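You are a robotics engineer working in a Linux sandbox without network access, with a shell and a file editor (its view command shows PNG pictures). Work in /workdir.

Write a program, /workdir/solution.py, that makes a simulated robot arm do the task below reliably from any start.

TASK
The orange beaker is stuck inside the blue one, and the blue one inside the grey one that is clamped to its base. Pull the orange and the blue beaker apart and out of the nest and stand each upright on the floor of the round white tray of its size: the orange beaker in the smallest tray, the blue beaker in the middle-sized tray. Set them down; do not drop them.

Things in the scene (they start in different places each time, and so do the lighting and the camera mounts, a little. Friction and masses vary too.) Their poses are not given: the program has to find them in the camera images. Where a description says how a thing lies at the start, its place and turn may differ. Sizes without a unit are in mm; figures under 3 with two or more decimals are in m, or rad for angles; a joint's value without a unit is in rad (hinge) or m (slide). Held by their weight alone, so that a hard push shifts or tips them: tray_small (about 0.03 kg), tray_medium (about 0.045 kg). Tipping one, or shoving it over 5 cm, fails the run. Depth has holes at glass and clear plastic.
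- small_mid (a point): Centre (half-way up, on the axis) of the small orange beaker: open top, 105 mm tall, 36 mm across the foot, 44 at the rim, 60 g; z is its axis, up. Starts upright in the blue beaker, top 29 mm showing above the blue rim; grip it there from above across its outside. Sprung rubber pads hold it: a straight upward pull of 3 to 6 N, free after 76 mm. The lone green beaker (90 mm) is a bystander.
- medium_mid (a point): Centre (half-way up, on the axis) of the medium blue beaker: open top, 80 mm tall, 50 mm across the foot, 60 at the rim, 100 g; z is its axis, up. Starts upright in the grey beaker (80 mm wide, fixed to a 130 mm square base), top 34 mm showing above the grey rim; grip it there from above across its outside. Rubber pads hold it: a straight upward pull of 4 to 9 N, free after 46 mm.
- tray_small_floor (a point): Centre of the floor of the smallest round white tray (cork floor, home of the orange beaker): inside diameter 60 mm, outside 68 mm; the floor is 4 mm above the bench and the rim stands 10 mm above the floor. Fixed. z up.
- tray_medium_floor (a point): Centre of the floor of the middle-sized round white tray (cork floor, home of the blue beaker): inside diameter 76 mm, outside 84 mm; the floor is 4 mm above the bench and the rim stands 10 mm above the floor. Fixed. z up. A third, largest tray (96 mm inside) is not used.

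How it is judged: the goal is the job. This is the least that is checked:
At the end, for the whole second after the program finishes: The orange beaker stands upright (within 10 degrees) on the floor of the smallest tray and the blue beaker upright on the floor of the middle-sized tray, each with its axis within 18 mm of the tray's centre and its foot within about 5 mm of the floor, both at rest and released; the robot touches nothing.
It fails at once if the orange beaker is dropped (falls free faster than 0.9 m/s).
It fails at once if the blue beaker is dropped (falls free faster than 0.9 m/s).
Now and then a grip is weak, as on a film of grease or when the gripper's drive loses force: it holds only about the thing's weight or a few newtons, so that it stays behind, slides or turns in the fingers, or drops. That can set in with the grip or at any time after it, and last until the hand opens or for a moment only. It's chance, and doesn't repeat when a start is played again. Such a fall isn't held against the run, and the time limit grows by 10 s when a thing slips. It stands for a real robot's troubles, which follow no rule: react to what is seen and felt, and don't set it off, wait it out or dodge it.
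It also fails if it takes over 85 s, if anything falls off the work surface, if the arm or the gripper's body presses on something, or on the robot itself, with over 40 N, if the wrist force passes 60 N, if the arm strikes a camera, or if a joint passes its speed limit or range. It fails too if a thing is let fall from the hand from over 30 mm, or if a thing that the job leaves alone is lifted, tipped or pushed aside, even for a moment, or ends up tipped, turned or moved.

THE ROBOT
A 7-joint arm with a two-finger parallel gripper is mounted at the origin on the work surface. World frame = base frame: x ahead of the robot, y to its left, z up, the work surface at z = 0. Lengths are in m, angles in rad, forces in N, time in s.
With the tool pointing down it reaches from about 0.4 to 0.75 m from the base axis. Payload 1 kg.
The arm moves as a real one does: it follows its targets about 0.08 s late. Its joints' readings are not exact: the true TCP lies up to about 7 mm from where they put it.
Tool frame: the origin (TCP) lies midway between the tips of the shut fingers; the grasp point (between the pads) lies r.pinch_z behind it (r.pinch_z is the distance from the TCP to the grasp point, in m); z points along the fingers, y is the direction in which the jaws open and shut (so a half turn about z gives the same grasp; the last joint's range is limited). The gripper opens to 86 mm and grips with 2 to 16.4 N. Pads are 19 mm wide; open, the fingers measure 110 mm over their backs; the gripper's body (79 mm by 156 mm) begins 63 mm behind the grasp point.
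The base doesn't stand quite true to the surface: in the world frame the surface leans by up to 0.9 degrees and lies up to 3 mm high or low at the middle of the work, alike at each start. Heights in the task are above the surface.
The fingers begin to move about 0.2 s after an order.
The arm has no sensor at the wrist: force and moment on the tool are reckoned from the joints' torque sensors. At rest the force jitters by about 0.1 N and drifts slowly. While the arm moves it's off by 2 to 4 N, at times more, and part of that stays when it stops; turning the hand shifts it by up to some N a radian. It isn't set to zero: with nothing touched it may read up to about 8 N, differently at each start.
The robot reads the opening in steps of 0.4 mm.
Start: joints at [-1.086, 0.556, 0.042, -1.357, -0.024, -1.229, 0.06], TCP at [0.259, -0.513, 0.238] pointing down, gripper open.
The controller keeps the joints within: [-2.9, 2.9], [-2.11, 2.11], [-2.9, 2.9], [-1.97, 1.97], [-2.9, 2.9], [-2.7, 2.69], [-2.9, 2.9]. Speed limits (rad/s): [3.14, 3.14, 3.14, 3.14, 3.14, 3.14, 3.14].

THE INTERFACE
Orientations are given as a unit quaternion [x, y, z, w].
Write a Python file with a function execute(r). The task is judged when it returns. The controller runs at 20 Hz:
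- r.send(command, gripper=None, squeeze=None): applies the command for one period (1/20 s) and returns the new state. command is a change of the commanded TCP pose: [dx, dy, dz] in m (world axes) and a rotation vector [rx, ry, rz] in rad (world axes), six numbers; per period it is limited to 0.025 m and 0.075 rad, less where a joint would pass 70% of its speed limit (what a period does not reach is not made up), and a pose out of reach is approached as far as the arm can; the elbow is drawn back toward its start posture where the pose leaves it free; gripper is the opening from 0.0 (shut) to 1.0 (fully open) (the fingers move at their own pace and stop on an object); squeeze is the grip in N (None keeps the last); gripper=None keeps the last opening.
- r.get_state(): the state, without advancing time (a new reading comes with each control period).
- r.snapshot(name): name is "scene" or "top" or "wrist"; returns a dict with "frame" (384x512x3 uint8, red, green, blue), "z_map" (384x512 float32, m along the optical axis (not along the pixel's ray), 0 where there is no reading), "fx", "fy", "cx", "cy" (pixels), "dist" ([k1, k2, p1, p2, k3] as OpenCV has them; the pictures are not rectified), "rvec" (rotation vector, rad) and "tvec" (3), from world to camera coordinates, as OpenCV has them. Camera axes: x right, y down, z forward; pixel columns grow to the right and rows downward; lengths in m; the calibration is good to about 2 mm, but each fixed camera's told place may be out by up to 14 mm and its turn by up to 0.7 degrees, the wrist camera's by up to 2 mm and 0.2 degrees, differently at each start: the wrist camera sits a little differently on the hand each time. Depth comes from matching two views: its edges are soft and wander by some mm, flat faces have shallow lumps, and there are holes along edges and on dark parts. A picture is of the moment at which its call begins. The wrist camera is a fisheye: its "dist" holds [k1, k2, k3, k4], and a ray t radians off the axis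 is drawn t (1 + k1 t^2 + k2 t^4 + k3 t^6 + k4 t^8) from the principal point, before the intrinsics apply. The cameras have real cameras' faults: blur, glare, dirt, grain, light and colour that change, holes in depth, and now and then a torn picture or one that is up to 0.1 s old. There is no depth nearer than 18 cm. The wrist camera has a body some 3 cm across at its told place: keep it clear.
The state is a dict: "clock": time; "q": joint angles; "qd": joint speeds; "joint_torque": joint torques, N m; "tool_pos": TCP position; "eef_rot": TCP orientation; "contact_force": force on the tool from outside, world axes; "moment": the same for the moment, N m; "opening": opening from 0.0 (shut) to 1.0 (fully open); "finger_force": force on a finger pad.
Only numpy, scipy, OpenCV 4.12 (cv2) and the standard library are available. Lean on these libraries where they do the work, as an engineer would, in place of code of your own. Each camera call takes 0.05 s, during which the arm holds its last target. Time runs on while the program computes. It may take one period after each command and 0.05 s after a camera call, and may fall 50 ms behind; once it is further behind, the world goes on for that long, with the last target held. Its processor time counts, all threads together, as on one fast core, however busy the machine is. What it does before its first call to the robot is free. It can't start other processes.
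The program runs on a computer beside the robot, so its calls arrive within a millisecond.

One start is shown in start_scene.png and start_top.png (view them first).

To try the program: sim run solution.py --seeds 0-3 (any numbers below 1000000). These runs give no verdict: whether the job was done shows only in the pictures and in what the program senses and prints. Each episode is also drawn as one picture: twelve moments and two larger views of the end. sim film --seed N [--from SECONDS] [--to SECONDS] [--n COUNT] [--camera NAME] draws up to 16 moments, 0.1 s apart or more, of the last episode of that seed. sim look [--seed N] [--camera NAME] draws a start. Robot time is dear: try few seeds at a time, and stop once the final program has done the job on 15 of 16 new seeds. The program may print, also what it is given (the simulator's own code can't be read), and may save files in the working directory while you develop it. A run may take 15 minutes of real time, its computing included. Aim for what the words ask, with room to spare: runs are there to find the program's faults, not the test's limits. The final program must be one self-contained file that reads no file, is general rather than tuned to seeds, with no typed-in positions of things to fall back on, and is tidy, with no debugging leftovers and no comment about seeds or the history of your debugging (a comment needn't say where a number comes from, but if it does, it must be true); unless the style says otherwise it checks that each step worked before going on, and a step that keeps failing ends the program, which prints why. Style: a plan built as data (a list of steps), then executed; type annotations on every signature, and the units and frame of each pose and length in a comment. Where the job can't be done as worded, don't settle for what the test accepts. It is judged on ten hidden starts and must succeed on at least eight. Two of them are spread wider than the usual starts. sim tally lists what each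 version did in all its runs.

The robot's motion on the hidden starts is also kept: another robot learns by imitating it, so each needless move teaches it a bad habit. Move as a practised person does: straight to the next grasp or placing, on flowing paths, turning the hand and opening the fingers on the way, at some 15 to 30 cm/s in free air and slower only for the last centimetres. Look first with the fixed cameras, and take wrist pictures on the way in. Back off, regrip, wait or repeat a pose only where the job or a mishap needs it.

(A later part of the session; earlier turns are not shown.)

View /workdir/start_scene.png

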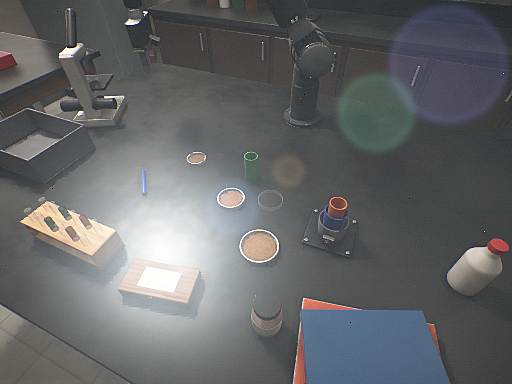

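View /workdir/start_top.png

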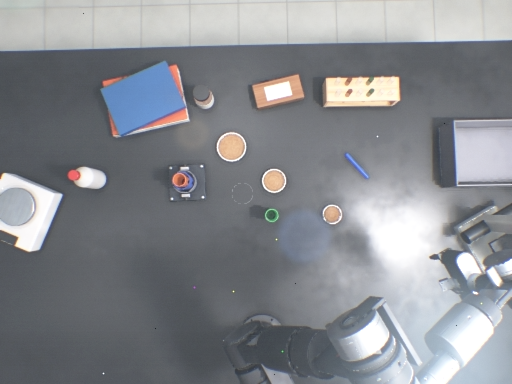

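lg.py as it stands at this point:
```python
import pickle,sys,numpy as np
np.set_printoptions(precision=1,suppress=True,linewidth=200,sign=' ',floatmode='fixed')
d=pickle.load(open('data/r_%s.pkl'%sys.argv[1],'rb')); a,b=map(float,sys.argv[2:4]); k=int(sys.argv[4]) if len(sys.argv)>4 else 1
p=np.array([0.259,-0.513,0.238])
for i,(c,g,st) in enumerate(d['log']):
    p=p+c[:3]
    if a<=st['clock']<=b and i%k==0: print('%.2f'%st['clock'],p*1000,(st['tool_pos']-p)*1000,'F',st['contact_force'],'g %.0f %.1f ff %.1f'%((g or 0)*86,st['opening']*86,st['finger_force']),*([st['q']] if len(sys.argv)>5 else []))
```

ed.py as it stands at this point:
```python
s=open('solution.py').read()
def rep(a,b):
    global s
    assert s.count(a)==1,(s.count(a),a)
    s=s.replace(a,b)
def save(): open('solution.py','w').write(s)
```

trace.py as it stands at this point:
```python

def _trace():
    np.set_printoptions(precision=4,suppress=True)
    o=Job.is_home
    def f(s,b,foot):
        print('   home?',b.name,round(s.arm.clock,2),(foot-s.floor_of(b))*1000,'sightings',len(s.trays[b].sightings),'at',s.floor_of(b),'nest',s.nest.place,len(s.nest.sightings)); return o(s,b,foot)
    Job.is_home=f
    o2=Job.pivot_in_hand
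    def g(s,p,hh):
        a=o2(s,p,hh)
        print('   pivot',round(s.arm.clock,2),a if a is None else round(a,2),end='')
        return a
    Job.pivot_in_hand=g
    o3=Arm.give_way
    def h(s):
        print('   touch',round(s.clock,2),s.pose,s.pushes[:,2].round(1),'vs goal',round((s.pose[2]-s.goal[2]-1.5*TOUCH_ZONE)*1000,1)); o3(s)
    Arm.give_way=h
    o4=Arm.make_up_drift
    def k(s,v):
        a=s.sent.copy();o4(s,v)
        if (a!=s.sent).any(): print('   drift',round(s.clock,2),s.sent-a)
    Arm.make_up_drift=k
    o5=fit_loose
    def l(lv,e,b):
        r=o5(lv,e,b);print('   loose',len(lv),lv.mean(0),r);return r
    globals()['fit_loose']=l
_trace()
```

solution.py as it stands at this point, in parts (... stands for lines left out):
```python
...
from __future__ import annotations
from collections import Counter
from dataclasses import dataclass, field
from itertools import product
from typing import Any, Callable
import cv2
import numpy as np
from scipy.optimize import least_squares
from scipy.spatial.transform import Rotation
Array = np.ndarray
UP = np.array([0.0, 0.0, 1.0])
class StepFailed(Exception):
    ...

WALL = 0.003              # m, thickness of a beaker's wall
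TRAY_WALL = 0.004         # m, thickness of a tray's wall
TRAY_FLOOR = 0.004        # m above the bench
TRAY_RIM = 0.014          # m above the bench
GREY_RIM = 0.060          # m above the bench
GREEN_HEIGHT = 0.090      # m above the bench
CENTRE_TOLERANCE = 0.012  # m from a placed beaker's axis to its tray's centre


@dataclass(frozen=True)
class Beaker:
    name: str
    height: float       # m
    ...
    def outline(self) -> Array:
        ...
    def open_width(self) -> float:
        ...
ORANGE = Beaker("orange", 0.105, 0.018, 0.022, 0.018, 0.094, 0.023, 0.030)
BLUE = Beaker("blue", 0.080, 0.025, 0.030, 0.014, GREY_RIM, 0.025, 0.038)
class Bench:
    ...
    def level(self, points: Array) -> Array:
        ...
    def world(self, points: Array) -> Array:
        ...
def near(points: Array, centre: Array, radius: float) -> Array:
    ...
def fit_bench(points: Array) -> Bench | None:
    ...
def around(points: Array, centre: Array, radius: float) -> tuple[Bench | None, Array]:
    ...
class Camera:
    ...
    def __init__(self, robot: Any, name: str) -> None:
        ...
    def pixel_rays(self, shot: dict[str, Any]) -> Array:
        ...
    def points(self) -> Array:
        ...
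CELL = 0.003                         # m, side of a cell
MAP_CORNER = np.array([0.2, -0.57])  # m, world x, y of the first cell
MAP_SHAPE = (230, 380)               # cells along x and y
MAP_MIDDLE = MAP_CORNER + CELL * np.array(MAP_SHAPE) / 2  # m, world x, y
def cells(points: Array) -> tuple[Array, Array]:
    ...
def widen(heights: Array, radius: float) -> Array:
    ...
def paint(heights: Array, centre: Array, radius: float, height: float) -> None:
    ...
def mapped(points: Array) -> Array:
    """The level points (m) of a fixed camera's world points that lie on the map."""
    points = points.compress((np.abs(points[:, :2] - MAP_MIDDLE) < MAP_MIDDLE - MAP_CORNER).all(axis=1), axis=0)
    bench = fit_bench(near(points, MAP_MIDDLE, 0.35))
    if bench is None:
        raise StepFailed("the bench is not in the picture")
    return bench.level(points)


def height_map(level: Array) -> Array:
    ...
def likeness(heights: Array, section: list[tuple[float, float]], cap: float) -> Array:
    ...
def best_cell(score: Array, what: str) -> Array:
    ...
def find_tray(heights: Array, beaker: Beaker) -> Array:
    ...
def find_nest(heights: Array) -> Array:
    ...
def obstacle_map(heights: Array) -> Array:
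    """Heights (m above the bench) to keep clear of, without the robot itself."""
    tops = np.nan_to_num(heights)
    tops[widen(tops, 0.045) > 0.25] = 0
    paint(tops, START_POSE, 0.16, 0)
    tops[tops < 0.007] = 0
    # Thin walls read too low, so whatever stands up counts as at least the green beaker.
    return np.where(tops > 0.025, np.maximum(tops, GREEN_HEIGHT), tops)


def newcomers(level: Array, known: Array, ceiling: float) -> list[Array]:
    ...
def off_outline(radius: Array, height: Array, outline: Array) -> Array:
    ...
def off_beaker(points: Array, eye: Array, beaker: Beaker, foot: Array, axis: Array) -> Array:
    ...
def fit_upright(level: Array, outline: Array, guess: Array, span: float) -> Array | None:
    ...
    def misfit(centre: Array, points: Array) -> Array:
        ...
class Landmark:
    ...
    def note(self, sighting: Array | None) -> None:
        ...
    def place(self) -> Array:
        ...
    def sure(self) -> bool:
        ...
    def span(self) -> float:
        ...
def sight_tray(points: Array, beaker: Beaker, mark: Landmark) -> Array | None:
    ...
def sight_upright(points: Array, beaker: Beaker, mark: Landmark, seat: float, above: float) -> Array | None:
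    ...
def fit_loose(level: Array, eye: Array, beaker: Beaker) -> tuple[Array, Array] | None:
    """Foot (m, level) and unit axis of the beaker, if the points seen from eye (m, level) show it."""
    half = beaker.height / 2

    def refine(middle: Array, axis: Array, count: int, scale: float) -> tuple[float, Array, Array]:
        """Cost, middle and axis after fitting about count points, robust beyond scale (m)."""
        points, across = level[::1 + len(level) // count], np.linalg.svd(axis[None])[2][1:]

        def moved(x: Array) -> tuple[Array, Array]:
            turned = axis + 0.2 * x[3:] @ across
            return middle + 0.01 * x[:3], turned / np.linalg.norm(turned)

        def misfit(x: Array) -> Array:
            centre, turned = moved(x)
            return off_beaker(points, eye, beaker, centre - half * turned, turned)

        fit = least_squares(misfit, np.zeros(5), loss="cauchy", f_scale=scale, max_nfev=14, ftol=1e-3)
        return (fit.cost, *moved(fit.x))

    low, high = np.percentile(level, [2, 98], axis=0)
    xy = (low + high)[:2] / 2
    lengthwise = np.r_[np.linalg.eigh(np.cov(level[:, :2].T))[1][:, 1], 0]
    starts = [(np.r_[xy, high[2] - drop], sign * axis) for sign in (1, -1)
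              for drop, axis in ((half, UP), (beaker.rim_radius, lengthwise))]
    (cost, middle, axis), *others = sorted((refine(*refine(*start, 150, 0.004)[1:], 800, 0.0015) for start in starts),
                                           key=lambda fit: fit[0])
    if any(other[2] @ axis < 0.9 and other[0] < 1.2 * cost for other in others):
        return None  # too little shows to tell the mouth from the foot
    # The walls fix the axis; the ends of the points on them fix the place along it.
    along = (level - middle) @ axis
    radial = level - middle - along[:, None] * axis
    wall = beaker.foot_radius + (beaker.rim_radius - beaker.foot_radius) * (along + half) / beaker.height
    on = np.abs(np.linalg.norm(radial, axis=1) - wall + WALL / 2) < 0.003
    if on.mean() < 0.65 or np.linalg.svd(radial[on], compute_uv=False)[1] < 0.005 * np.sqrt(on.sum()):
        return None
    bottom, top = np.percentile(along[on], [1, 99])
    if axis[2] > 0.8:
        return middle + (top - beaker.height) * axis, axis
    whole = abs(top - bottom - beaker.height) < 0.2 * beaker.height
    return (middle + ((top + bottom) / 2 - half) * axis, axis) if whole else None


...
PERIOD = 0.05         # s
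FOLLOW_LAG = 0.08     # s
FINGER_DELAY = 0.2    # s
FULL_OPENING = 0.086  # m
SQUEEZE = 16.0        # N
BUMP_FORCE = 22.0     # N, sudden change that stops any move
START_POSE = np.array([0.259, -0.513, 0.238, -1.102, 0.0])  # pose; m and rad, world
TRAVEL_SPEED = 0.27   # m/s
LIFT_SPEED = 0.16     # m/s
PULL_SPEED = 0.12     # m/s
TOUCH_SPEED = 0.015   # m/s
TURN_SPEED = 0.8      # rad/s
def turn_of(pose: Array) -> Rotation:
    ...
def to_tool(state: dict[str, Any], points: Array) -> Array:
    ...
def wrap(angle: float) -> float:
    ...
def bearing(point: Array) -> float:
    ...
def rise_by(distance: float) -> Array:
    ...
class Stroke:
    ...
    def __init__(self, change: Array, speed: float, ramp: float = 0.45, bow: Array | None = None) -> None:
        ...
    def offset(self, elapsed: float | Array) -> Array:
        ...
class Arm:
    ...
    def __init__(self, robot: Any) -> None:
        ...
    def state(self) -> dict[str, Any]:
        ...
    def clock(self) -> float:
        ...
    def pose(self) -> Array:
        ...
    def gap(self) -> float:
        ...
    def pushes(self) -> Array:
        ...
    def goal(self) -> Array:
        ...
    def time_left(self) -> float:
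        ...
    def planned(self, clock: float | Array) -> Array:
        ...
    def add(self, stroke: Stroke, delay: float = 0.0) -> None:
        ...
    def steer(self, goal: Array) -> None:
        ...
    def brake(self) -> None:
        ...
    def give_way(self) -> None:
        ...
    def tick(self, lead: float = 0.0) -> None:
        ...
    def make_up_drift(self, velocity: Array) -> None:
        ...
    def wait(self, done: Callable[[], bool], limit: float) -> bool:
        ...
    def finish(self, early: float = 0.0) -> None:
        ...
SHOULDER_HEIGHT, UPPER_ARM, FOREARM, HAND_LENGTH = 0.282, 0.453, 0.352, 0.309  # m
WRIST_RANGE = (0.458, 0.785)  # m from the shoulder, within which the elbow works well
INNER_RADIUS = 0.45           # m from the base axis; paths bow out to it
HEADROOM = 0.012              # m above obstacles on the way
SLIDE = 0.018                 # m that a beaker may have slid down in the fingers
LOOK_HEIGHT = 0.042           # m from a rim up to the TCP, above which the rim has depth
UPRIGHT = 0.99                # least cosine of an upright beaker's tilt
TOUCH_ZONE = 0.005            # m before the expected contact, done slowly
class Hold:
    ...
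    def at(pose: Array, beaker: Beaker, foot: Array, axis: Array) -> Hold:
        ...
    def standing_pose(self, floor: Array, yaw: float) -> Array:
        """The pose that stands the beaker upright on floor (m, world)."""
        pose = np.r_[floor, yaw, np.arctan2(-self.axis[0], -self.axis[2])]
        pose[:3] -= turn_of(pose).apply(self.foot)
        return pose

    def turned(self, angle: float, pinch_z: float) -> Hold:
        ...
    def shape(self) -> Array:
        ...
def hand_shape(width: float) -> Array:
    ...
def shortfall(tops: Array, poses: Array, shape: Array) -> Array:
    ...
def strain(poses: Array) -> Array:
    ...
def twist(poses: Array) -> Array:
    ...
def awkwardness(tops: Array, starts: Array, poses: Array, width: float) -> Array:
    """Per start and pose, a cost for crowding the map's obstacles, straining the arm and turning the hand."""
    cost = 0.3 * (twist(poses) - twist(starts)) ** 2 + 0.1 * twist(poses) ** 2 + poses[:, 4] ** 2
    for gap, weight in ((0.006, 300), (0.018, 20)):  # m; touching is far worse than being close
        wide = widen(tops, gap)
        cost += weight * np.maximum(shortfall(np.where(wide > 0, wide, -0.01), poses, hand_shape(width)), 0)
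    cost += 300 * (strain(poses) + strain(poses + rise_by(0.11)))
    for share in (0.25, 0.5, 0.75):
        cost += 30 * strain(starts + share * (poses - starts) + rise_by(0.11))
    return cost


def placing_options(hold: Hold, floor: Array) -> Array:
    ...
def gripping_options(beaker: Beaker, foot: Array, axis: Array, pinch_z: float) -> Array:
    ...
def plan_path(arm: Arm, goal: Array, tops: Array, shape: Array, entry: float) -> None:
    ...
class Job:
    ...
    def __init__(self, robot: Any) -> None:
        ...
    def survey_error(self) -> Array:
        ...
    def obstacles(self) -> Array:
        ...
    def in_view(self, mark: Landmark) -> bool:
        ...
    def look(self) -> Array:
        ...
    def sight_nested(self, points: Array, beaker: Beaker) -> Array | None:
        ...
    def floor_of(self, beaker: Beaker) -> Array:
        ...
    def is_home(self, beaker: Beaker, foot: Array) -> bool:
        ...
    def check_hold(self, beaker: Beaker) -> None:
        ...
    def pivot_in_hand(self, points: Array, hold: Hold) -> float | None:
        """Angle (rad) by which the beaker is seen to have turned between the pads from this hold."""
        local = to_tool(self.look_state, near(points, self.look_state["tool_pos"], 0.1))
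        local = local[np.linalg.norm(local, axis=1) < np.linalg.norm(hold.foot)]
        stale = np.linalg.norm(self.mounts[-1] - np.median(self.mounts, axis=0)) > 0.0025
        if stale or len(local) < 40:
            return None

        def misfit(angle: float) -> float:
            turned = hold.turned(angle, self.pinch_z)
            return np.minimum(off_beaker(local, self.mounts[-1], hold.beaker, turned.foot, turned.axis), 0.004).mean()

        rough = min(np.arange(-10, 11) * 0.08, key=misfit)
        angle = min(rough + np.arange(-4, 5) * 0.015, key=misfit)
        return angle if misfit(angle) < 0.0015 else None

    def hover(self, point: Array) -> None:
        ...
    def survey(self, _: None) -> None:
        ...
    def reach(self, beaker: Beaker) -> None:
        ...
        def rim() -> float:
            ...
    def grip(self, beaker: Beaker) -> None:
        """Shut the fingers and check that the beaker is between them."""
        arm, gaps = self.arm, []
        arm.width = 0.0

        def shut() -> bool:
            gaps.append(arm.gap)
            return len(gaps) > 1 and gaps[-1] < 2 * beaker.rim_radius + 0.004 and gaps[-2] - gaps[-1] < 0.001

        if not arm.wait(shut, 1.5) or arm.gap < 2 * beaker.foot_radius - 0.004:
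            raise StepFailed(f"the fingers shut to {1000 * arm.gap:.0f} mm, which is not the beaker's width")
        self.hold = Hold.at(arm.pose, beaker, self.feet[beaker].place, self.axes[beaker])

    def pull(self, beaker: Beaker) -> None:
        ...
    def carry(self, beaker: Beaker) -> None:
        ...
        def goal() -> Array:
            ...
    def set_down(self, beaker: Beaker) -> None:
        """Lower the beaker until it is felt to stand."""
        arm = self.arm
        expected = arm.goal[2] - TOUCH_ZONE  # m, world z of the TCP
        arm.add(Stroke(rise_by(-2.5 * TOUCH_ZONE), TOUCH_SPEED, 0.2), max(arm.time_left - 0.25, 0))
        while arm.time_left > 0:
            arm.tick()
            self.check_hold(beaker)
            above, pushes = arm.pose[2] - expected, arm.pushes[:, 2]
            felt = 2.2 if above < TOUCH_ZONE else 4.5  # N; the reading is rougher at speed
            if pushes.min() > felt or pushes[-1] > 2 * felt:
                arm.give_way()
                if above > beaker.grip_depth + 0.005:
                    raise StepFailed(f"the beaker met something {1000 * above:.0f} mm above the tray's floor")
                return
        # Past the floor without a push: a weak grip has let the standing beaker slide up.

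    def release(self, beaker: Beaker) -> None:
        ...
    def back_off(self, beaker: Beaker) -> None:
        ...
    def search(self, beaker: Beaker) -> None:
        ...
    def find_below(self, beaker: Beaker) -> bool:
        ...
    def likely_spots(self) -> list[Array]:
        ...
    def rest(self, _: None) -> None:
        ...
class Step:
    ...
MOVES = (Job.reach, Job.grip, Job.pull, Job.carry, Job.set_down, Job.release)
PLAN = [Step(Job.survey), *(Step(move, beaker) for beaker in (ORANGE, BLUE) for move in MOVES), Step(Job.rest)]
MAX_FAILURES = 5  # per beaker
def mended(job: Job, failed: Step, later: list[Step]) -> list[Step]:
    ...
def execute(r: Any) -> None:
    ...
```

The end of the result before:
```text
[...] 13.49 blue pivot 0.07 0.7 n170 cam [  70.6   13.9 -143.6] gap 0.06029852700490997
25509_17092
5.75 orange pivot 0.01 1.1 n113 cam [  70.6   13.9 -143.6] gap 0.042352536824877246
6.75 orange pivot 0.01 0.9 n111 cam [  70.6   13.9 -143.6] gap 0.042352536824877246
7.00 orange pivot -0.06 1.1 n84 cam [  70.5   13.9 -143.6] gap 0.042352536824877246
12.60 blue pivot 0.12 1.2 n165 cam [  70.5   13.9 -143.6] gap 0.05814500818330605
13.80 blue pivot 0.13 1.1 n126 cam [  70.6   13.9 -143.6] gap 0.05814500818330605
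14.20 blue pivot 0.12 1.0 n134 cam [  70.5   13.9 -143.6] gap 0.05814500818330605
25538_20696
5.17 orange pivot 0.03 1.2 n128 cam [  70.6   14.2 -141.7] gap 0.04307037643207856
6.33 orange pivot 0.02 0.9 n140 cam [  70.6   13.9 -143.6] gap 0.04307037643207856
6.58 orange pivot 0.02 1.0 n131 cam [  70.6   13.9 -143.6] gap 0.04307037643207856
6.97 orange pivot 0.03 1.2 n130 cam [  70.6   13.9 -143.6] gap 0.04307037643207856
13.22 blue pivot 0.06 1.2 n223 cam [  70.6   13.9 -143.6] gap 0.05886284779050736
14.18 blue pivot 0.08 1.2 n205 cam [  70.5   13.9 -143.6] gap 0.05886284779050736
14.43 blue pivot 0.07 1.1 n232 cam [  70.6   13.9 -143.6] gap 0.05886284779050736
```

```bash
cd /workdir; sed -i 's/other\[0\] < 1.2 \* cost/other[0] < 1.1 * cost/; s/misfit(angle) < 0.0015 else None/misfit(angle) < 0.0017 else None/' solution.py
sed -i "s/        if (a!=s.sent).any(): print('   drift',round(s.clock,2),s.sent-a)/        if (a!=s.sent).any(): print(' drift@%.1f'%s.clock,end='')/" trace.py
cat > injA.py <<'E'

def _inject(s,c,g,q):
    st=s.r.get_state()
    if g==0 and getattr(s,'g',1)!=0: s.n=getattr(s,'n',0)+1; s.p=None; s.k=0
    s.g=g
    if g==0 and s.p is None and st['finger_force']>5: s.p=st['tool_pos'].copy(); s.o=st['opening']
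    if g==0 and s.p is not None and s.n in LIFTS and (st['tool_pos']-s.p)[2]>LIFTS[s.n] and s.k<5:
        s.k+=1; return c,s.o+.03,q
    return c,g,q
E
(cat solution.py harness.py trace.py injA.py; echo "LIFTS={1:-1,2:.02,4:.001}") > devA.py;(cat solution.py harness.py trace.py injA.py; echo "LIFTS={1:.05,3:.03}") > devA2.py; (cat solution.py harness.py trace.py injB.py; echo "WHICH=(1,3);DIST=.06") > devB.py; sim run devA.py --seeds 14; sim run devA2.py --seeds 15; sim run devB.py --seeds 16,17
```

```text
seed 14: ran (22.17 s, 0.28 s of it while the program computed)
  peaks (forces smoothed over 0.04 s; joint_speed as a share of its limit): {'wrist_N': 7.93, 'joint_speed': 0.5}
  printed:
       pivot 3.87 0.08   pivot 4.77 0.08   pivot 5.02 0.08   pivot 5.42 0.08   touch 6.17 [ 0.7061 -0.1143  0.0903 -0.1529  0.0733] [6.4 5.3] vs goal 8.1
       home? orange 7.17 [-0.046  -0.6309  0.2456] sightings 4 at [ 0.7043 -0.1141 -0.0003] nest [ 0.3952 -0.3184  0.    ] 3
       pivot 11.12 None11.2 s: carry (blue) failed: the beaker slipped out of the fingers
       loose 851 [ 0.39   -0.308   0.0923] (array([ 0.3973, -0.3381,  0.0505]), array([-0.2615,  0.7327,  0.6283]))
       loose 841 [ 0.3901 -0.308   0.0923] (array([ 0.3973, -0.3376,  0.0503]), array([-0.2625,  0.7314,  0.6294]))
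       pivot 15.28 None   pivot 16.73 None   pivot 16.98 None   pivot 17.38 None   touch 18.02 [0.5096 0.1907 0.0425 0.0763 0.7583] [1.9 4.7] vs goal 4.9
     drift@20.6   home? blue 20.82 [-0.6495 -2.0453 -2.4576] sightings 3 at [0.5141 0.1918 0.004 ] nest [ 0.3923 -0.3191  0.    ] 6
    20.8 s: both beakers were seen standing in their trays.
    saved 25962_6875 cpu [0.186 0.094 0.087 0.072 0.044 0.034] pics 21
seed 14 drawn, picture: /workdir/pics/film_24_14.png
1 run
seed 15: ran (29.11 s, 0.46 s of it while the program computed)
  peaks (forces smoothed over 0.04 s; joint_speed as a share of its limit): {'wrist_N': 9.97, 'joint_speed': 0.47}
  printed:
       pivot 5.42 None5.5 s: carry (orange) failed: the beaker slipped out of the fingers
       loose 377 [ 0.6801 -0.1394  0.0354] (array([ 0.6994, -0.1928,  0.0175]), array([-0.3711,  0.928 ,  0.0341]))
       loose 377 [ 0.6799 -0.1386  0.0354] (array([ 0.6989, -0.1922,  0.0176]), array([-0.3729,  0.9273,  0.0332]))
       pivot 10.61 None   pivot 12.76 None   pivot 13.01 None   touch 13.76 [0.4456 0.3844 0.0695 0.1174 0.7656] [6.1 7.6] vs goal 7.9
     drift@16.4   home? orange 16.76 [ 0.3197  0.0522 -2.0093] sightings 3 at [0.4485 0.385  0.0055] nest [0.6062 0.0283 0.    ] 3
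       pivot 20.66 None20.8 s: carry (blue) failed: the beaker slipped out of the fingers
       loose 716 [0.5948 0.0281 0.0981] (array([0.6107, 0.0307, 0.0428]), array([-0.3922,  0.0532,  0.9183]))
       loose 757 [0.5935 0.03   0.0983] (array([0.6109, 0.0307, 0.0433]), array([-0.3973,  0.052 ,  0.9162]))
       pivot 24.71 None   pivot 25.11 None   pivot 25.51 None   touch 26.16 [ 0.593  -0.1735  0.033  -0.2817  0.1997] [2.5 2.6] vs goal 3.3
       home? blue 27.41 [ 6.9824 -6.0556  0.0191] sightings 10 at [ 0.5905 -0.1699  0.0017] nest [0.6055 0.0286 0.    ] 6
    27.8 s: both beakers were seen standing in their trays.
    saved 26024_8633 cpu [0.295 0.136 0.12  0.11  0.081 0.043] pics 24
seed 15 drawn, picture: /workdir/pics/film_25_15.png
1 run
seed 16: ran (33.61 s, 0.46 s of it while the program computed)
  peaks (forces smoothed over 0.04 s; joint_speed as a share of its limit): {'wrist_N': 9.58, 'joint_speed': 0.46}
  printed:
       pivot 5.27 0.026.2 s: carry (orange) failed: the beaker slipped out of the fingers
     drift@6.4   loose 463 [0.4904 0.0366 0.0353] (array([0.5386, 0.047 , 0.0181]), array([-0.971 , -0.2366,  0.0334]))
       loose 386 [0.4954 0.0381 0.0349] (array([0.5382, 0.0486, 0.0178]), array([-0.9769, -0.2117,  0.0309]))
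       pivot 9.62 None   pivot 10.57 None   pivot 10.82 None   pivot 11.22 None   pivot 11.62 None   pivot 12.02 None   touch 12.77 [0.3409 0.3424 0.0716 1.4128 1.3119] [2.3 3.4] vs goal 4.0
     drift@16.0   home? orange 16.37 [-4.8012 -6.0757 -1.7515] sightings 3 at [0.3428 0.3531 0.0058] nest [ 0.6841 -0.0906  0.    ] 4
       pivot 20.92 0.05   pivot 21.57 0.0321.7 s: carry (blue) failed: the beaker slipped out of the fingers
       loose 378 [ 0.4885 -0.1442  0.0443] None
       loose 536 [ 0.475  -0.1399  0.0448] (array([ 0.5058, -0.1412,  0.0248]), array([-0.9194,  0.3885,  0.0615]))
       loose 775 [ 0.4697 -0.1349  0.0472] (array([ 0.5053, -0.1416,  0.0252]), array([-0.9241,  0.379 ,  0.0478]))
       pivot 25.35 None   pivot 25.75 None   pivot 26.15 None   pivot 26.55 None   pivot 26.95 None   pivot 27.35 None   pivot 27.75 None   touch 28.2 [ 0.4727 -0.1983  0.0421 -1.6276  1.3015] [3.4 5.3] vs goal 3.8
       home? blue 32.25 [-3.8978  2.6486 -1.2838] sightings 8 at [ 0.4727 -0.2086  0.0025] nest [ 0.6833 -0.0905  0.    ] 7
    32.2 s: both beakers were seen standing in their trays.
    saved 26108_10551 cpu [0.225 0.166 0.114 0.109 0.072 0.058] pics 32
seed 17: ran (37.58 s, 0.78 s of it while the program computed)
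  peaks (forces smoothed over 0.04 s; joint_speed as a share of its limit): {'wrist_N': 7.4, 'joint_speed': 0.71}
  printed:
       pivot 3.86 0.02   pivot 4.81 None4.9 s: carry (orange) failed: the beaker slipped out of the fingers
       loose 141 [ 0.458  -0.161   0.0325] None
       loose 554 [ 0.4399 -0.1281  0.0355] (array([ 0.4625, -0.1764,  0.0179]), array([-0.4233,  0.9055,  0.0282]))
       loose 564 [ 0.4401 -0.129   0.0357] (array([ 0.4625, -0.1769,  0.0178]), array([-0.421 ,  0.9065,  0.0338]))
       pivot 10.4 None   pivot 10.9 None   pivot 11.3 None   pivot 11.7 None   pivot 12.1 None   pivot 12.5 None   touch 13.3 [ 0.6981 -0.1251  0.0653 -1.9762  1.3094] [2.7 3.9] vs goal 3.4
     drift@17.8   home? orange 17.85 [ 1.6031 -3.2829 -0.0333] sightings 8 at [ 0.6941 -0.1306  0.0009] nest [ 0.3342 -0.2961  0.    ] 2
       pivot 21.7 0.0522.6 s: carry (blue) failed: the beaker slipped out of the fingers
       loose 667 [ 0.3812 -0.091   0.0457] (array([ 0.3944, -0.1225,  0.0248]), array([-0.59  ,  0.806 ,  0.0476]))
       loose 375 [ 0.3894 -0.1045  0.0432] None
       loose 176 [ 0.3982 -0.1077  0.036 ] None
       loose 664 [ 0.3747 -0.0885  0.0481] (array([ 0.3936, -0.1209,  0.0245]), array([-0.5867,  0.808 ,  0.0535]))
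       loose 658 [ 0.3746 -0.0883  0.0482] (array([ 0.3939, -0.1207,  0.0247]), array([-0.5935,  0.8033,  0.0496]))
     drift@26.5 drift@26.6 drift@26.7 drift@26.8 drift@26.9   pivot 27.93 None drift@28.4   pivot 30.03 None   pivot 30.28 None drift@30.7 drift@31.0   touch 31.13 [ 0.6241  0.1835  0.0334 -1.8196  1.3417] [1.9 4.8] vs goal 1.7
       home? blue 36.13 [ 4.8678 -4.0684 -3.4417] sightings 1 at [0.6185 0.1833 0.0056] nest [ 0.3334 -0.2963  0.    ] 5
    36.1 s: both beakers were seen standing in their trays.
    saved 26108_10552 cpu [0.241 0.144 0.138 0.134 0.134 0.131] pics 34
seed 16 drawn, picture: /workdir/pics/film_27_16.png
seed 17 drawn, picture: /workdir/pics/film_27_17.png
2 run
```

```bash
cd /workdir; python3 lg.py 25962_6875 2.3 3.6; python3 lg.py 25962_6875 9.7 11.3;  python3 lg.py 26024_8633 4.3 5.5; python3 lg.py 26024_8633 19.6 20.8
```

View /workdir/pics/film_27_17.png

```text
2.32 [ 395.2 -318.4   96.9] [ 0.9 -0.0  1.4] F [ 0.4  0.3  0.8] g 0 63.9 ff 0.0
2.37 [ 395.2 -318.4   96.9] [ 0.5  0.1  1.2] F [ 0.1  0.6  0.4] g 0 56.7 ff 0.0
2.42 [ 395.2 -318.4   96.9] [-0.1 -0.1  1.0] F [-0.9 -0.3  2.3] g 0 48.1 ff 1.2
2.47 [ 395.2 -318.4   96.9] [-0.8 -1.0  1.2] F [ 0.2  0.7  2.1] g 0 43.4 ff 16.0
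2.52 [ 395.2 -318.4   96.9] [-0.7 -0.9  1.1] F [ 0.0 -0.2  4.1] g 46 43.4 ff 15.9
2.57 [ 395.2 -318.4   97.0] [-0.7 -0.7  1.1] F [ 0.0 -0.8  4.5] g 46 43.4 ff 15.9
2.62 [ 395.2 -318.4   97.3] [-0.8 -0.8  0.8] F [ 0.1 -1.0  6.0] g 46 43.4 ff 15.9
2.67 [ 395.2 -318.4   98.0] [-0.7 -0.7  0.0] F [ 0.2 -0.9  4.6] g 46 43.4 ff 15.9
2.72 [ 395.2 -318.4   99.4] [-0.8 -0.1 -1.7] F [ 0.7 -1.0  1.0] g 46 45.2 ff 0.4
2.77 [ 395.2 -318.4  101.6] [-1.0  0.9 -4.0] F [ 0.4 -2.1  0.0] g 0 45.6 ff 0.5
2.82 [ 395.2 -318.4  104.6] [-1.4  1.4 -6.2] F [-0.1 -1.4 -0.2] g 0 45.9 ff 0.4
2.87 [ 395.2 -318.4  108.4] [-1.8  1.8 -9.0] F [ 0.4 -0.3 -1.9] g 0 45.9 ff 0.4
2.92 [ 395.2 -318.4  113.0] [ -2.4   2.2 -10.8] F [ 0.4  0.9 -1.7] g 0 45.9 ff 0.3
2.97 [ 395.2 -318.4  118.3] [ -2.4   2.1 -11.2] F [ 0.9 -0.3 -3.5] g 0 43.8 ff 16.0
3.02 [ 395.2 -318.4  124.0] [ -2.0   2.4 -11.5] F [ 0.0  0.2 -4.2] g 0 43.8 ff 16.0
3.07 [ 395.2 -318.4  129.9] [ -1.7   2.1 -10.9] F [ 0.2  0.0 -4.6] g 0 43.8 ff 16.0
3.12 [ 395.2 -318.4  135.9] [-1.4  1.5 -9.8] F [ 1.6  0.1 -4.1] g 0 43.8 ff 16.0
3.17 [ 395.2 -318.4  141.9] [-1.0  1.1 -8.9] F [ 0.4  0.7 -3.0] g 0 43.8 ff 16.0
3.22 [ 395.2 -318.4  147.9] [-0.6  0.8 -8.3] F [ 1.1  0.9 -1.8] g 0 43.8 ff 16.0
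3.27 [ 395.2 -318.4  153.9] [-0.2  0.6 -7.8] F [-0.3  0.5 -3.5] g 0 43.8 ff 16.0
3.32 [ 395.2 -318.4  159.9] [ 0.0  0.5 -7.5] F [ 0.7  1.0 -2.6] g 0 43.8 ff 16.0
3.37 [ 395.2 -318.4  165.9] [ 0.2  0.4 -7.4] F [ 0.9  0.3 -1.4] g 0 43.8 ff 16.0
3.42 [ 395.2 -318.4  171.9] [ 0.3  0.4 -7.3] F [ 1.1  0.6 -2.4] g 0 43.8 ff 16.0
3.47 [ 395.2 -318.4  177.9] [ 0.1  0.1 -7.1] F [ 0.1  0.0 -0.4] g 0 43.8 ff 16.0
3.52 [ 395.2 -318.4  183.7] [ 0.3 -0.4 -6.5] F [ 0.7  0.2 -0.7] g 0 43.8 ff 16.0
3.57 [ 395.2 -318.4  189.3] [ 1.5 -1.1 -5.4] F [ 0.7  0.6  0.8] g 0 43.8 ff 16.0
9.72 [ 392.3 -319.1   65.9] [ 1.5 -0.9  2.8] F [ 0.2 -0.0  1.6] g 0 84.0 ff 0.0
9.77 [ 392.3 -319.1   65.9] [ 1.5 -1.0  2.3] F [-0.2  0.6  1.7] g 0 84.0 ff 0.0
9.82 [ 392.3 -319.1   65.9] [ 1.4 -1.0  2.1] F [ 0.1  0.3  1.6] g 0 80.0 ff 0.0
9.87 [ 392.3 -319.1   65.9] [ 1.3 -1.0  2.0] F [ 0.2  0.3  1.5] g 0 72.9 ff 0.0
9.92 [ 392.3 -319.1   65.9] [ 1.1 -0.8  1.7] F [-0.0  0.6  1.1] g 0 64.2 ff 0.0
9.97 [ 392.3 -319.1   65.9] [ 1.0 -0.8  1.6] F [-0.2  0.9  1.9] g 0 59.6 ff 15.9
10.02 [ 392.3 -319.1   65.9] [ 1.0 -0.8  1.6] F [-0.3  1.0  3.2] g 0 59.6 ff 15.9
10.07 [ 392.3 -319.1   66.0] [ 1.0 -0.8  1.5] F [-0.2  1.2  3.8] g 0 59.6 ff 15.9
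10.12 [ 392.3 -319.1   66.3] [ 1.0 -0.8  1.2] F [-0.2  1.2  4.4] g 0 59.6 ff 15.9
10.17 [ 392.3 -319.1   67.0] [ 1.0 -0.8  0.5] F [-0.1  1.2  4.5] g 0 59.6 ff 15.9
10.22 [ 392.3 -319.1   68.4] [ 1.0 -0.8 -0.9] F [-0.1  1.1  4.8] g 0 59.6 ff 15.9
10.27 [ 392.3 -319.1   70.6] [ 1.0 -0.8 -3.0] F [ 0.4  0.4  3.8] g 0 59.6 ff 15.9
10.32 [ 392.3 -319.1   73.6] [ 0.8 -0.6 -6.0] F [ 2.0 -1.1  1.0] g 0 59.6 ff 15.9
10.37 [ 392.3 -319.1   77.4] [-0.7  0.8 -9.2] F [ 1.0 -2.2 -1.3] g 0 59.6 ff 13.5
10.42 [ 392.3 -319.1   82.0] [ -4.4   3.7 -11.7] F [ 0.4 -2.0 -6.5] g 0 59.6 ff 15.8
10.47 [ 392.3 -319.1   87.3] [ -4.6   4.2 -13.1] F [ 1.6 -1.0 -6.9] g 0 59.6 ff 15.7
10.52 [ 392.3 -319.1   93.0] [ -4.3   3.8 -12.6] F [ 0.6 -1.2 -4.3] g 0 59.6 ff 15.7
10.57 [ 392.3 -319.1   98.9] [ -3.8   3.1 -11.5] F [ 0.1 -0.0 -3.8] g 0 59.6 ff 15.7
10.62 [ 392.3 -319.1  104.9] [ -2.8   1.9 -10.3] F [ 0.3 -0.3 -2.4] g 0 59.6 ff 15.7
10.67 [ 392.3 -319.1  110.9] [-1.9  1.4 -8.9] F [-0.5  0.9 -1.2] g 62 59.6 ff 15.7
10.72 [ 392.3 -319.1  116.9] [-0.5  1.1 -8.0] F [ 1.2  1.2 -1.8] g 62 59.6 ff 15.7
10.77 [ 392.3 -319.1  122.8] [ 0.6  0.8 -7.5] F [ 0.4  0.9 -1.9] g 62 59.6 ff 15.7
10.82 [ 392.3 -319.1  129.0] [ 1.2  0.1 -7.2] F [ 0.8  0.1 -1.4] g 62 59.2 ff 15.7
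10.87 [ 392.3 -319.0  135.7] [ 0.8  0.0 -7.7] F [ 1.2  0.6  1.0] g 62 61.0 ff 0.0
10.92 [ 392.5 -318.4  143.1] [ 0.8 -0.4 -8.6] F [ 2.1  1.1  1.2] g 0 61.7 ff 0.0
10.97 [ 392.8 -316.8  150.7] [ 0.6 -1.5 -9.2] F [ 1.1  1.0 -0.1] g 0 62.1 ff 0.0
11.02 [ 393.6 -313.7  158.2] [-0.2 -3.8 -9.1] F [ 1.1  0.4 -0.7] g 0 62.1 ff 0.0
11.07 [ 395.4 -305.9  167.8] [ -2.0  -9.8 -10.8] F [ 1.4 -0.9  0.6] g 0 62.1 ff 0.0
11.17 [ 398.3 -294.0  173.8] [ -1.6 -12.7  -1.9] F [ 0.1  1.3  1.8] g 0 51.0 ff 0.0
11.22 [ 400.7 -283.9  175.8] [ -2.1 -19.8  -0.9] F [ 1.3 -2.0 -0.1] g 0 42.4 ff 0.0
11.27 [ 403.1 -273.4  176.6] [ -4.5 -20.9   1.8] F [-0.6 -0.6  0.4] g 84 33.4 ff 0.0
4.32 [ 606.2   28.3  102.3] [-0.8 -0.7 -4.0] F [-3.5 -1.9 -1.8] g 0 43.8 ff 16.0
4.37 [ 606.2   28.3  105.3] [-1.2 -0.5 -6.6] F [-2.9 -1.9 -2.6] g 0 43.8 ff 16.0
4.42 [ 606.2   28.3  109.1] [-1.7 -0.1 -9.3] F [-3.2 -2.1 -2.6] g 0 43.8 ff 16.0
4.47 [ 606.2   28.3  113.8] [ -2.4   0.4 -11.9] F [-3.4 -0.9 -2.5] g 0 43.8 ff 16.0
4.52 [ 606.2   28.3  119.0] [ -2.4   0.6 -12.7] F [-3.5 -1.3 -3.1] g 0 43.8 ff 16.0
4.57 [ 606.2   28.3  124.7] [ -1.8   0.6 -11.9] F [-2.5 -1.3 -3.7] g 0 43.8 ff 16.0
4.62 [ 606.2   28.3  130.7] [ -1.3   0.5 -10.8] F [-3.3 -1.7 -1.7] g 0 43.8 ff 16.0
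4.67 [ 606.2   28.3  136.7] [-0.9  0.3 -9.8] F [-2.8 -1.2 -3.2] g 0 43.8 ff 16.0
4.72 [ 606.2   28.3  142.7] [-0.6 -0.1 -8.7] F [-2.2 -0.9 -1.9] g 0 43.8 ff 16.0
4.77 [ 606.2   28.3  148.7] [-0.3 -0.4 -8.0] F [-2.1 -1.2 -2.3] g 0 43.8 ff 16.0
4.82 [ 606.2   28.3  154.7] [-0.1 -0.7 -7.5] F [-2.6 -0.9 -1.5] g 0 43.8 ff 16.0
4.87 [ 606.2   28.3  160.7] [ 0.1 -0.9 -7.2] F [-2.1 -1.8 -1.3] g 0 43.8 ff 16.0
4.92 [ 606.2   28.3  166.7] [ 0.3 -1.0 -6.9] F [-2.9 -1.6  0.2] g 46 43.8 ff 16.0
4.97 [ 606.2   28.3  172.7] [ 0.6 -0.4 -6.5] F [-3.2 -0.8  1.0] g 46 43.8 ff 16.0
5.02 [ 606.2   28.3  178.7] [ 1.0  0.5 -6.2] F [-2.0 -0.6  1.3] g 46 43.8 ff 16.0
5.07 [ 606.2   28.3  184.4] [ 0.9  1.2 -6.0] F [-2.0 -1.5  1.6] g 46 43.8 ff 16.0
5.12 [ 606.2   28.3  189.8] [ 0.8  1.2 -5.6] F [-2.5 -1.0  2.2] g 46 45.2 ff 0.0
5.17 [ 606.2   28.3  194.5] [ 0.9  0.7 -4.8] F [-1.0 -2.0  2.2] g 0 45.9 ff 0.0
5.22 [ 606.2   28.3  198.6] [ 1.0  0.1 -3.7] F [-2.4 -1.8  1.4] g 0 46.3 ff 0.0
5.27 [ 606.2   28.3  201.7] [ 0.9 -0.1 -2.7] F [-2.1 -1.3  0.9] g 0 46.3 ff 0.0
5.32 [ 606.1   28.4  203.9] [ 0.9 -0.1 -1.6] F [-2.6 -0.5  0.8] g 0 46.3 ff 0.0
5.37 [ 605.6   29.6  205.8] [ 1.3 -1.2 -1.2] F [-2.9 -1.4  0.9] g 0 42.4 ff 0.0
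5.47 [ 603.9   33.3  206.4] [ 2.2 -3.9  0.4] F [-2.9 -1.4  1.5] g 0 26.6 ff 0.0
19.61 [ 606.9   26.0   63.9] [ 0.6  0.2  0.2] F [-3.4  0.3  3.6] g 0 59.6 ff 15.9
19.66 [ 606.9   26.0   64.2] [ 0.5  0.2 -0.1] F [-3.4 -0.0  3.8] g 0 59.6 ff 15.9
19.71 [ 606.9   26.0   64.9] [ 0.5  0.2 -0.8] F [-3.2  0.0  4.7] g 0 59.6 ff 15.9
19.76 [ 606.9   26.0   66.3] [ 0.5  0.2 -2.2] F [-3.6  0.3  5.2] g 0 59.6 ff 15.9
19.81 [ 606.9   26.0   68.5] [ 0.5  0.2 -4.4] F [-3.0  0.2  3.9] g 0 59.6 ff 15.9
19.86 [ 606.9   26.0   71.5] [ 0.2  0.2 -7.2] F [-0.4  0.1 -2.3] g 0 59.6 ff 16.1
19.91 [ 606.9   26.0   75.3] [ -1.0   0.1 -10.1] F [ 0.3 -0.2 -5.8] g 0 59.6 ff 16.2
19.96 [ 606.9   26.0   79.9] [ -2.1   0.1 -11.6] F [ 0.6 -0.2 -4.7] g 0 59.6 ff 16.1
20.01 [ 606.9   26.0   85.2] [ -3.9  -0.9 -11.8] F [-0.5 -1.3 -3.6] g 0 59.6 ff 16.1
20.06 [ 606.9   26.0   90.9] [ -3.8  -0.6 -11.3] F [-0.8  0.8 -4.2] g 0 59.2 ff 16.1
20.11 [ 606.9   26.0   96.9] [ -3.2  -0.1 -10.5] F [-1.8 -0.3 -2.4] g 0 59.2 ff 16.1
20.16 [ 606.9   26.0  102.9] [-2.6 -0.4 -9.0] F [-2.8 -0.1  0.1] g 0 59.6 ff 16.0
20.21 [ 606.9   26.0  108.9] [-1.7 -1.1 -7.5] F [-2.8 -0.5 -0.3] g 0 59.6 ff 16.0
20.26 [ 606.9   26.0  114.8] [-1.1 -1.6 -6.8] F [-2.6 -1.4  0.1] g 62 59.6 ff 16.0
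20.31 [ 606.9   26.0  120.6] [-0.8 -1.4 -6.5] F [-2.0 -0.5 -0.7] g 62 59.6 ff 16.0
20.36 [ 606.9   26.0  125.9] [-0.7 -0.9 -6.1] F [-2.4 -1.3 -0.6] g 62 59.6 ff 16.0
20.41 [ 606.9   26.0  130.6] [-0.4 -0.4 -5.3] F [-1.7 -1.7  0.0] g 62 59.6 ff 16.0
20.46 [ 606.9   26.0  134.6] [ 0.0 -0.2 -4.1] F [-1.7 -1.3  1.0] g 62 61.0 ff 0.0
20.51 [ 606.9   25.3  137.7] [ 0.6  0.2 -2.5] F [-2.0 -1.8  2.1] g 0 61.7 ff 0.0
20.56 [ 606.7   23.6  139.9] [ 1.0  1.6 -1.3] F [-2.3 -1.9  2.1] g 0 62.1 ff 0.0
20.61 [ 606.3   18.3  141.8] [ 1.1  6.2 -1.0] F [-2.5 -1.5  1.9] g 0 62.1 ff 0.0
20.71 [ 605.6    9.0  142.5] [ 1.3  8.6  0.6] F [-2.8 -2.4  3.2] g 0 58.1 ff 0.0
20.76 [ 605.0    0.4  142.6] [  2.1  13.9   0.5] F [-1.8  0.2  1.8] g 0 51.0 ff 0.0
```

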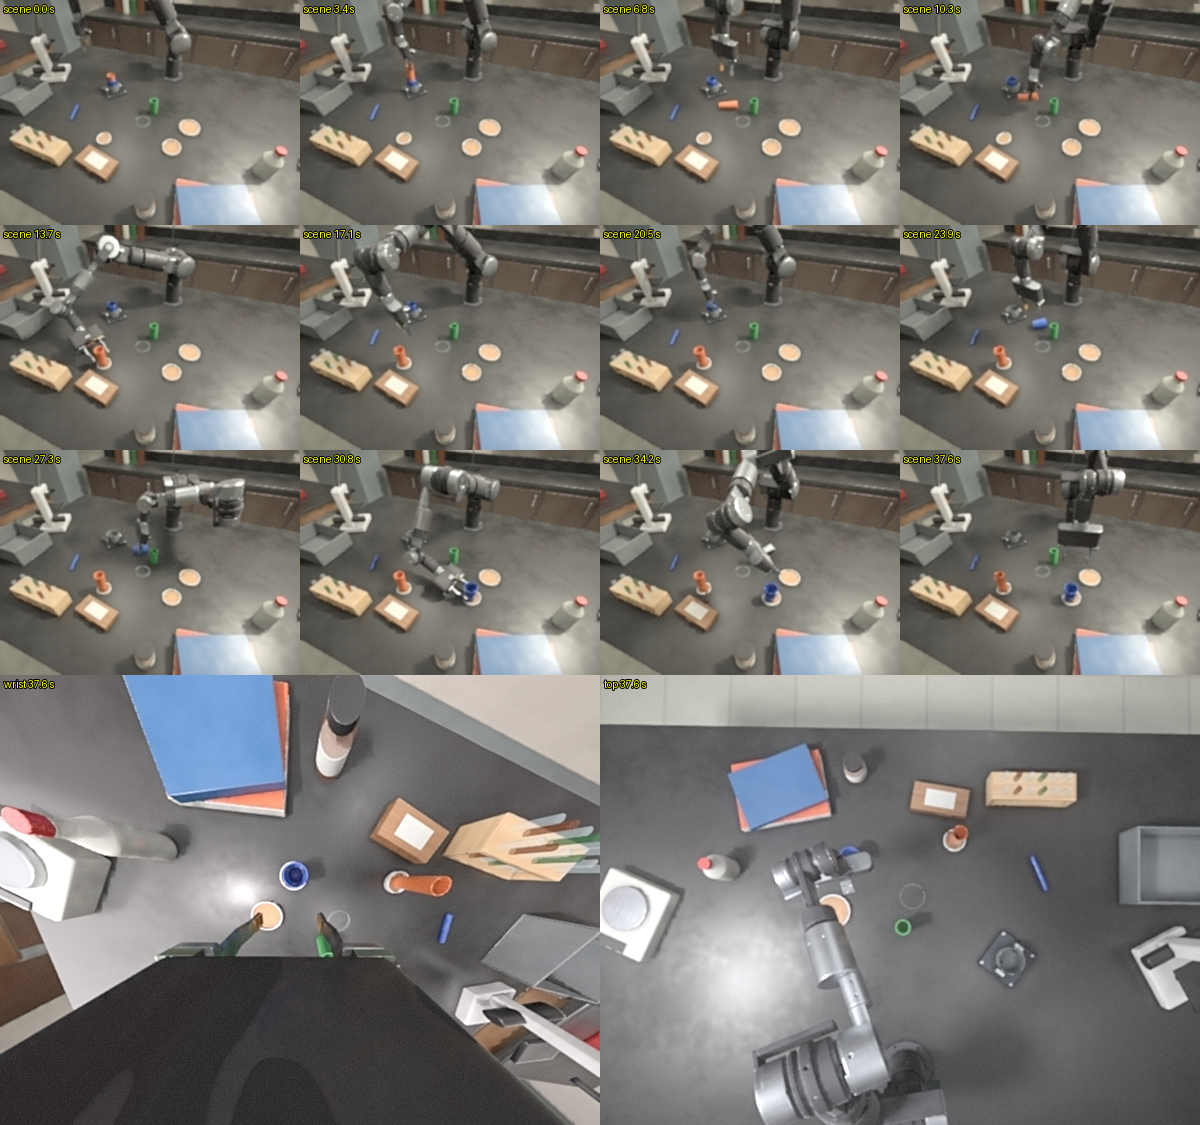

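```bash
cd /workdir; cat > e6.py <<'E'
import ed
from ed import rep,save
rep("CENTRE_TOLERANCE = 0.012","CENTRE_TOLERANCE = 0.015")
rep('''    """The level points (m) of a fixed camera's world points that lie on the map."""''','''    """The level points (m) of a fixed camera's world points that lie on the map, below the arm."""''')
rep('''    return bench.level(points)


def height_map''','''    level = bench.level(points)
    return level[level[:, 2] < 0.21]


def height_map''')
rep('''    """Heights (m above the bench) to keep clear of, without the robot itself."""
    tops = np.nan_to_num(heights)
    tops[widen(tops, 0.045) > 0.25] = 0
    paint(tops, START_POSE, 0.16, 0)
''','''    """Heights (m above the bench) to keep clear of."""
    tops = np.nan_to_num(heights)
    paint(tops, START_POSE, 0.13, 0)  # stray readings off the hand's edges
''')
rep("pose = np.r_[floor, yaw, np.arctan2(-self.axis[0], -self.axis[2])]","pose = np.r_[floor, yaw, np.clip(np.arctan2(-self.axis[0], -self.axis[2]), -1.45, 1.45)]")
rep('''    for gap, weight in ((0.006, 300), (0.018, 20)):  # m; touching is far worse than being close
        wide = widen(tops, gap)
        cost += weight * np.maximum(shortfall(np.where(wide > 0, wide, -0.01), poses, hand_shape(width)), 0)
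''','''    shape = hand_shape(width)
    for gap, weight in ((0.006, 300), (0.018, 20)):  # m; touching is far worse than being close
        wide = widen(tops, gap)
        cost += weight * np.maximum(shortfall(np.where(wide > 0, wide, -0.01), poses, shape), 0)
    # Clear dishes are not on the map, so the hand's body stays above their height.
    cost += 150 * np.maximum(shortfall(np.full(MAP_SHAPE, 0.035), poses, shape[shape[:, 2] < -0.05]), 0)
''')
rep('''        self.hold = Hold.at(arm.pose, beaker, self''','''        arm.give_way()
        self.hold = Hold.at(arm.pose, beaker, self''')
save()
E
python3 e6.py; sed -i 's/s.k<5/s.k<NK/' injA.py; sed -i "s/        print('   touch'/        if s.strokes and s.strokes[-1].change[2]==-2.5*TOUCH_ZONE or np.abs(s.pushes).max()>20: print('   touch'/; s/; o3(s)/\n        o3(s)/" trace.py
(cat solution.py harness.py trace.py injA.py; echo "LIFTS={1:-1,2:.012,4:-1};NK=14") > devA.py; sim run devA.py --seeds 18,19
cat > an4.py <<'E'
import pickle,glob,numpy as np
for f in sorted(glob.glob('data/r_25[0-6]*.pkl')):
    L=[l[2] for l in pickle.load(open(f,'rb'))['log']]
    ff=np.array([s['finger_force'] for s in L]);z=np.array([s['tool_pos'][2] for s in L]);F=np.array([s['contact_force'][2] for s in L])
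    o=[]
    for i in np.where((ff[1:]>1.5)&(ff[:-1]<=1.5))[0][:2]+1:
        k=np.arange(i,i+60);dz=z[k]-z[i]
        o+=[z[i]*1000,np.median(F[i+38:i+48])-F[k[:30]][(dz[:30]>.004)&(dz[:30]<.025)].mean()]
    print(f,np.round(o,1), round(o[0]-o[2],1))
E
python3 an4.py
```

```text
seed 18: ran (30.58 s, 0.18 s of it while the program computed)
  peaks (forces smoothed over 0.04 s; joint_speed as a share of its limit): {'wrist_N': 12.24, 'joint_speed': 0.22}
  printed:
    5.8 s: carry (orange) failed: the beaker slipped out of the fingers
       pivot 9.52 None9.7 s: carry (orange) failed: the beaker slipped out of the fingers
       pivot 13.02 0.02   pivot 14.42 0.02   pivot 14.82 0.02   touch 15.82 [ 0.5732 -0.1862  0.0849 -0.3133  0.0129] [1.  5.3] vs goal 1.3
       home? orange 16.92 [-1.4693  0.7579  0.6542] sightings 5 at [ 0.5725 -0.1858  0.001 ] nest [0.4259 0.3108 0.    ] 9
    21.3 s: carry (blue) failed: the beaker slipped out of the fingers
       pivot 24.57 0.05   pivot 26.27 0.05   pivot 26.67 0.05   touch 27.72 [ 0.3681 -0.3263  0.0593 -0.7222  0.199 ] [2.2 5.9] vs goal 0.2
       home? blue 28.82 [-0.8742 -0.0724  0.2784] sightings 6 at [ 0.3704 -0.327   0.0028] nest [0.4271 0.3103 0.    ] 16
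    29.2 s: both beakers were seen standing in their trays.
    saved 26247_15457 cpu [0.226 0.07  0.045 0.044 0.043 0.043] pics 36
seed 19: ran (28.79 s, 0.14 s of it while the program computed)
  peaks (forces smoothed over 0.04 s; joint_speed as a share of its limit): {'wrist_N': 8.58, 'joint_speed': 0.22}
  printed:
    4.2 s: carry (orange) failed: the beaker slipped out of the fingers
       pivot 7.86 None8.1 s: carry (orange) failed: the beaker slipped out of the fingers
       pivot 11.26 0.02   pivot 13.06 0.02   pivot 13.31 0.02   pivot 13.71 0.02   touch 14.71 [0.3677 0.3295 0.0868 0.747  0.0147] [-0.8  5.3] vs goal 0.3
       home? orange 15.76 [-0.6452  0.562   0.0374] sightings 4 at [0.3668 0.3284 0.0037] nest [ 0.5743 -0.2421  0.    ] 9
    20.5 s: carry (blue) failed: the beaker slipped out of the fingers
       pivot 23.76 0.03   pivot 24.36 0.04   pivot 24.61 0.03   pivot 25.01 None   touch 25.96 [ 0.3497 -0.3387  0.0568 -0.7709  0.028 ] [2.4 5.2] vs goal -0.6
       home? blue 27.01 [ 1.1064  0.5323 -0.003 ] sightings 4 at [ 0.3498 -0.3379  0.0012] nest [ 0.5724 -0.2409  0.    ] 17
    27.4 s: both beakers were seen standing in their trays.
    saved 26243_15458 cpu [0.205 0.064 0.044 0.042 0.04  0.037] pics 34
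seed 18 drawn, picture: /workdir/pics/film_29_18.png
seed 19 drawn, picture: /workdir/pics/film_29_19.png
2 run
data/r_25014_9279.pkl [99.3  3.7 69.1  5.3] 30.2
data/r_25016_9280.pkl [96.3  3.3 64.9  4. ] 31.4
data/r_25378_13713.pkl [97.3  4.1 67.   3.9] 30.3
data/r_25378_13715.pkl [97.   3.2 66.2  3.2] 30.8
data/r_25500_17093.pkl [99.5  4.4 70.4  5.9] 29.0
data/r_25502_17094.pkl [96.   4.4 66.6  4.6] 29.4
data/r_25504_17095.pkl [97.3  3.6 67.4  6.4] 29.9
data/r_25509_17092.pkl [96.9  4.1 61.8  5.3] 35.1
data/r_25538_20696.pkl [97.4  3.2 65.8  1.3] 31.6
data/r_25539_20782.pkl [97.1  3.1 67.1  4.5] 30.0
data/r_25542_21052.pkl [97.9  2.8 66.8  5.7] 31.1
data/r_25547_21505.pkl [97.3  2.1 66.5  3. ] 30.8
data/r_25637_30252.pkl [95.4  3.9 65.3  3.5] 30.1
```

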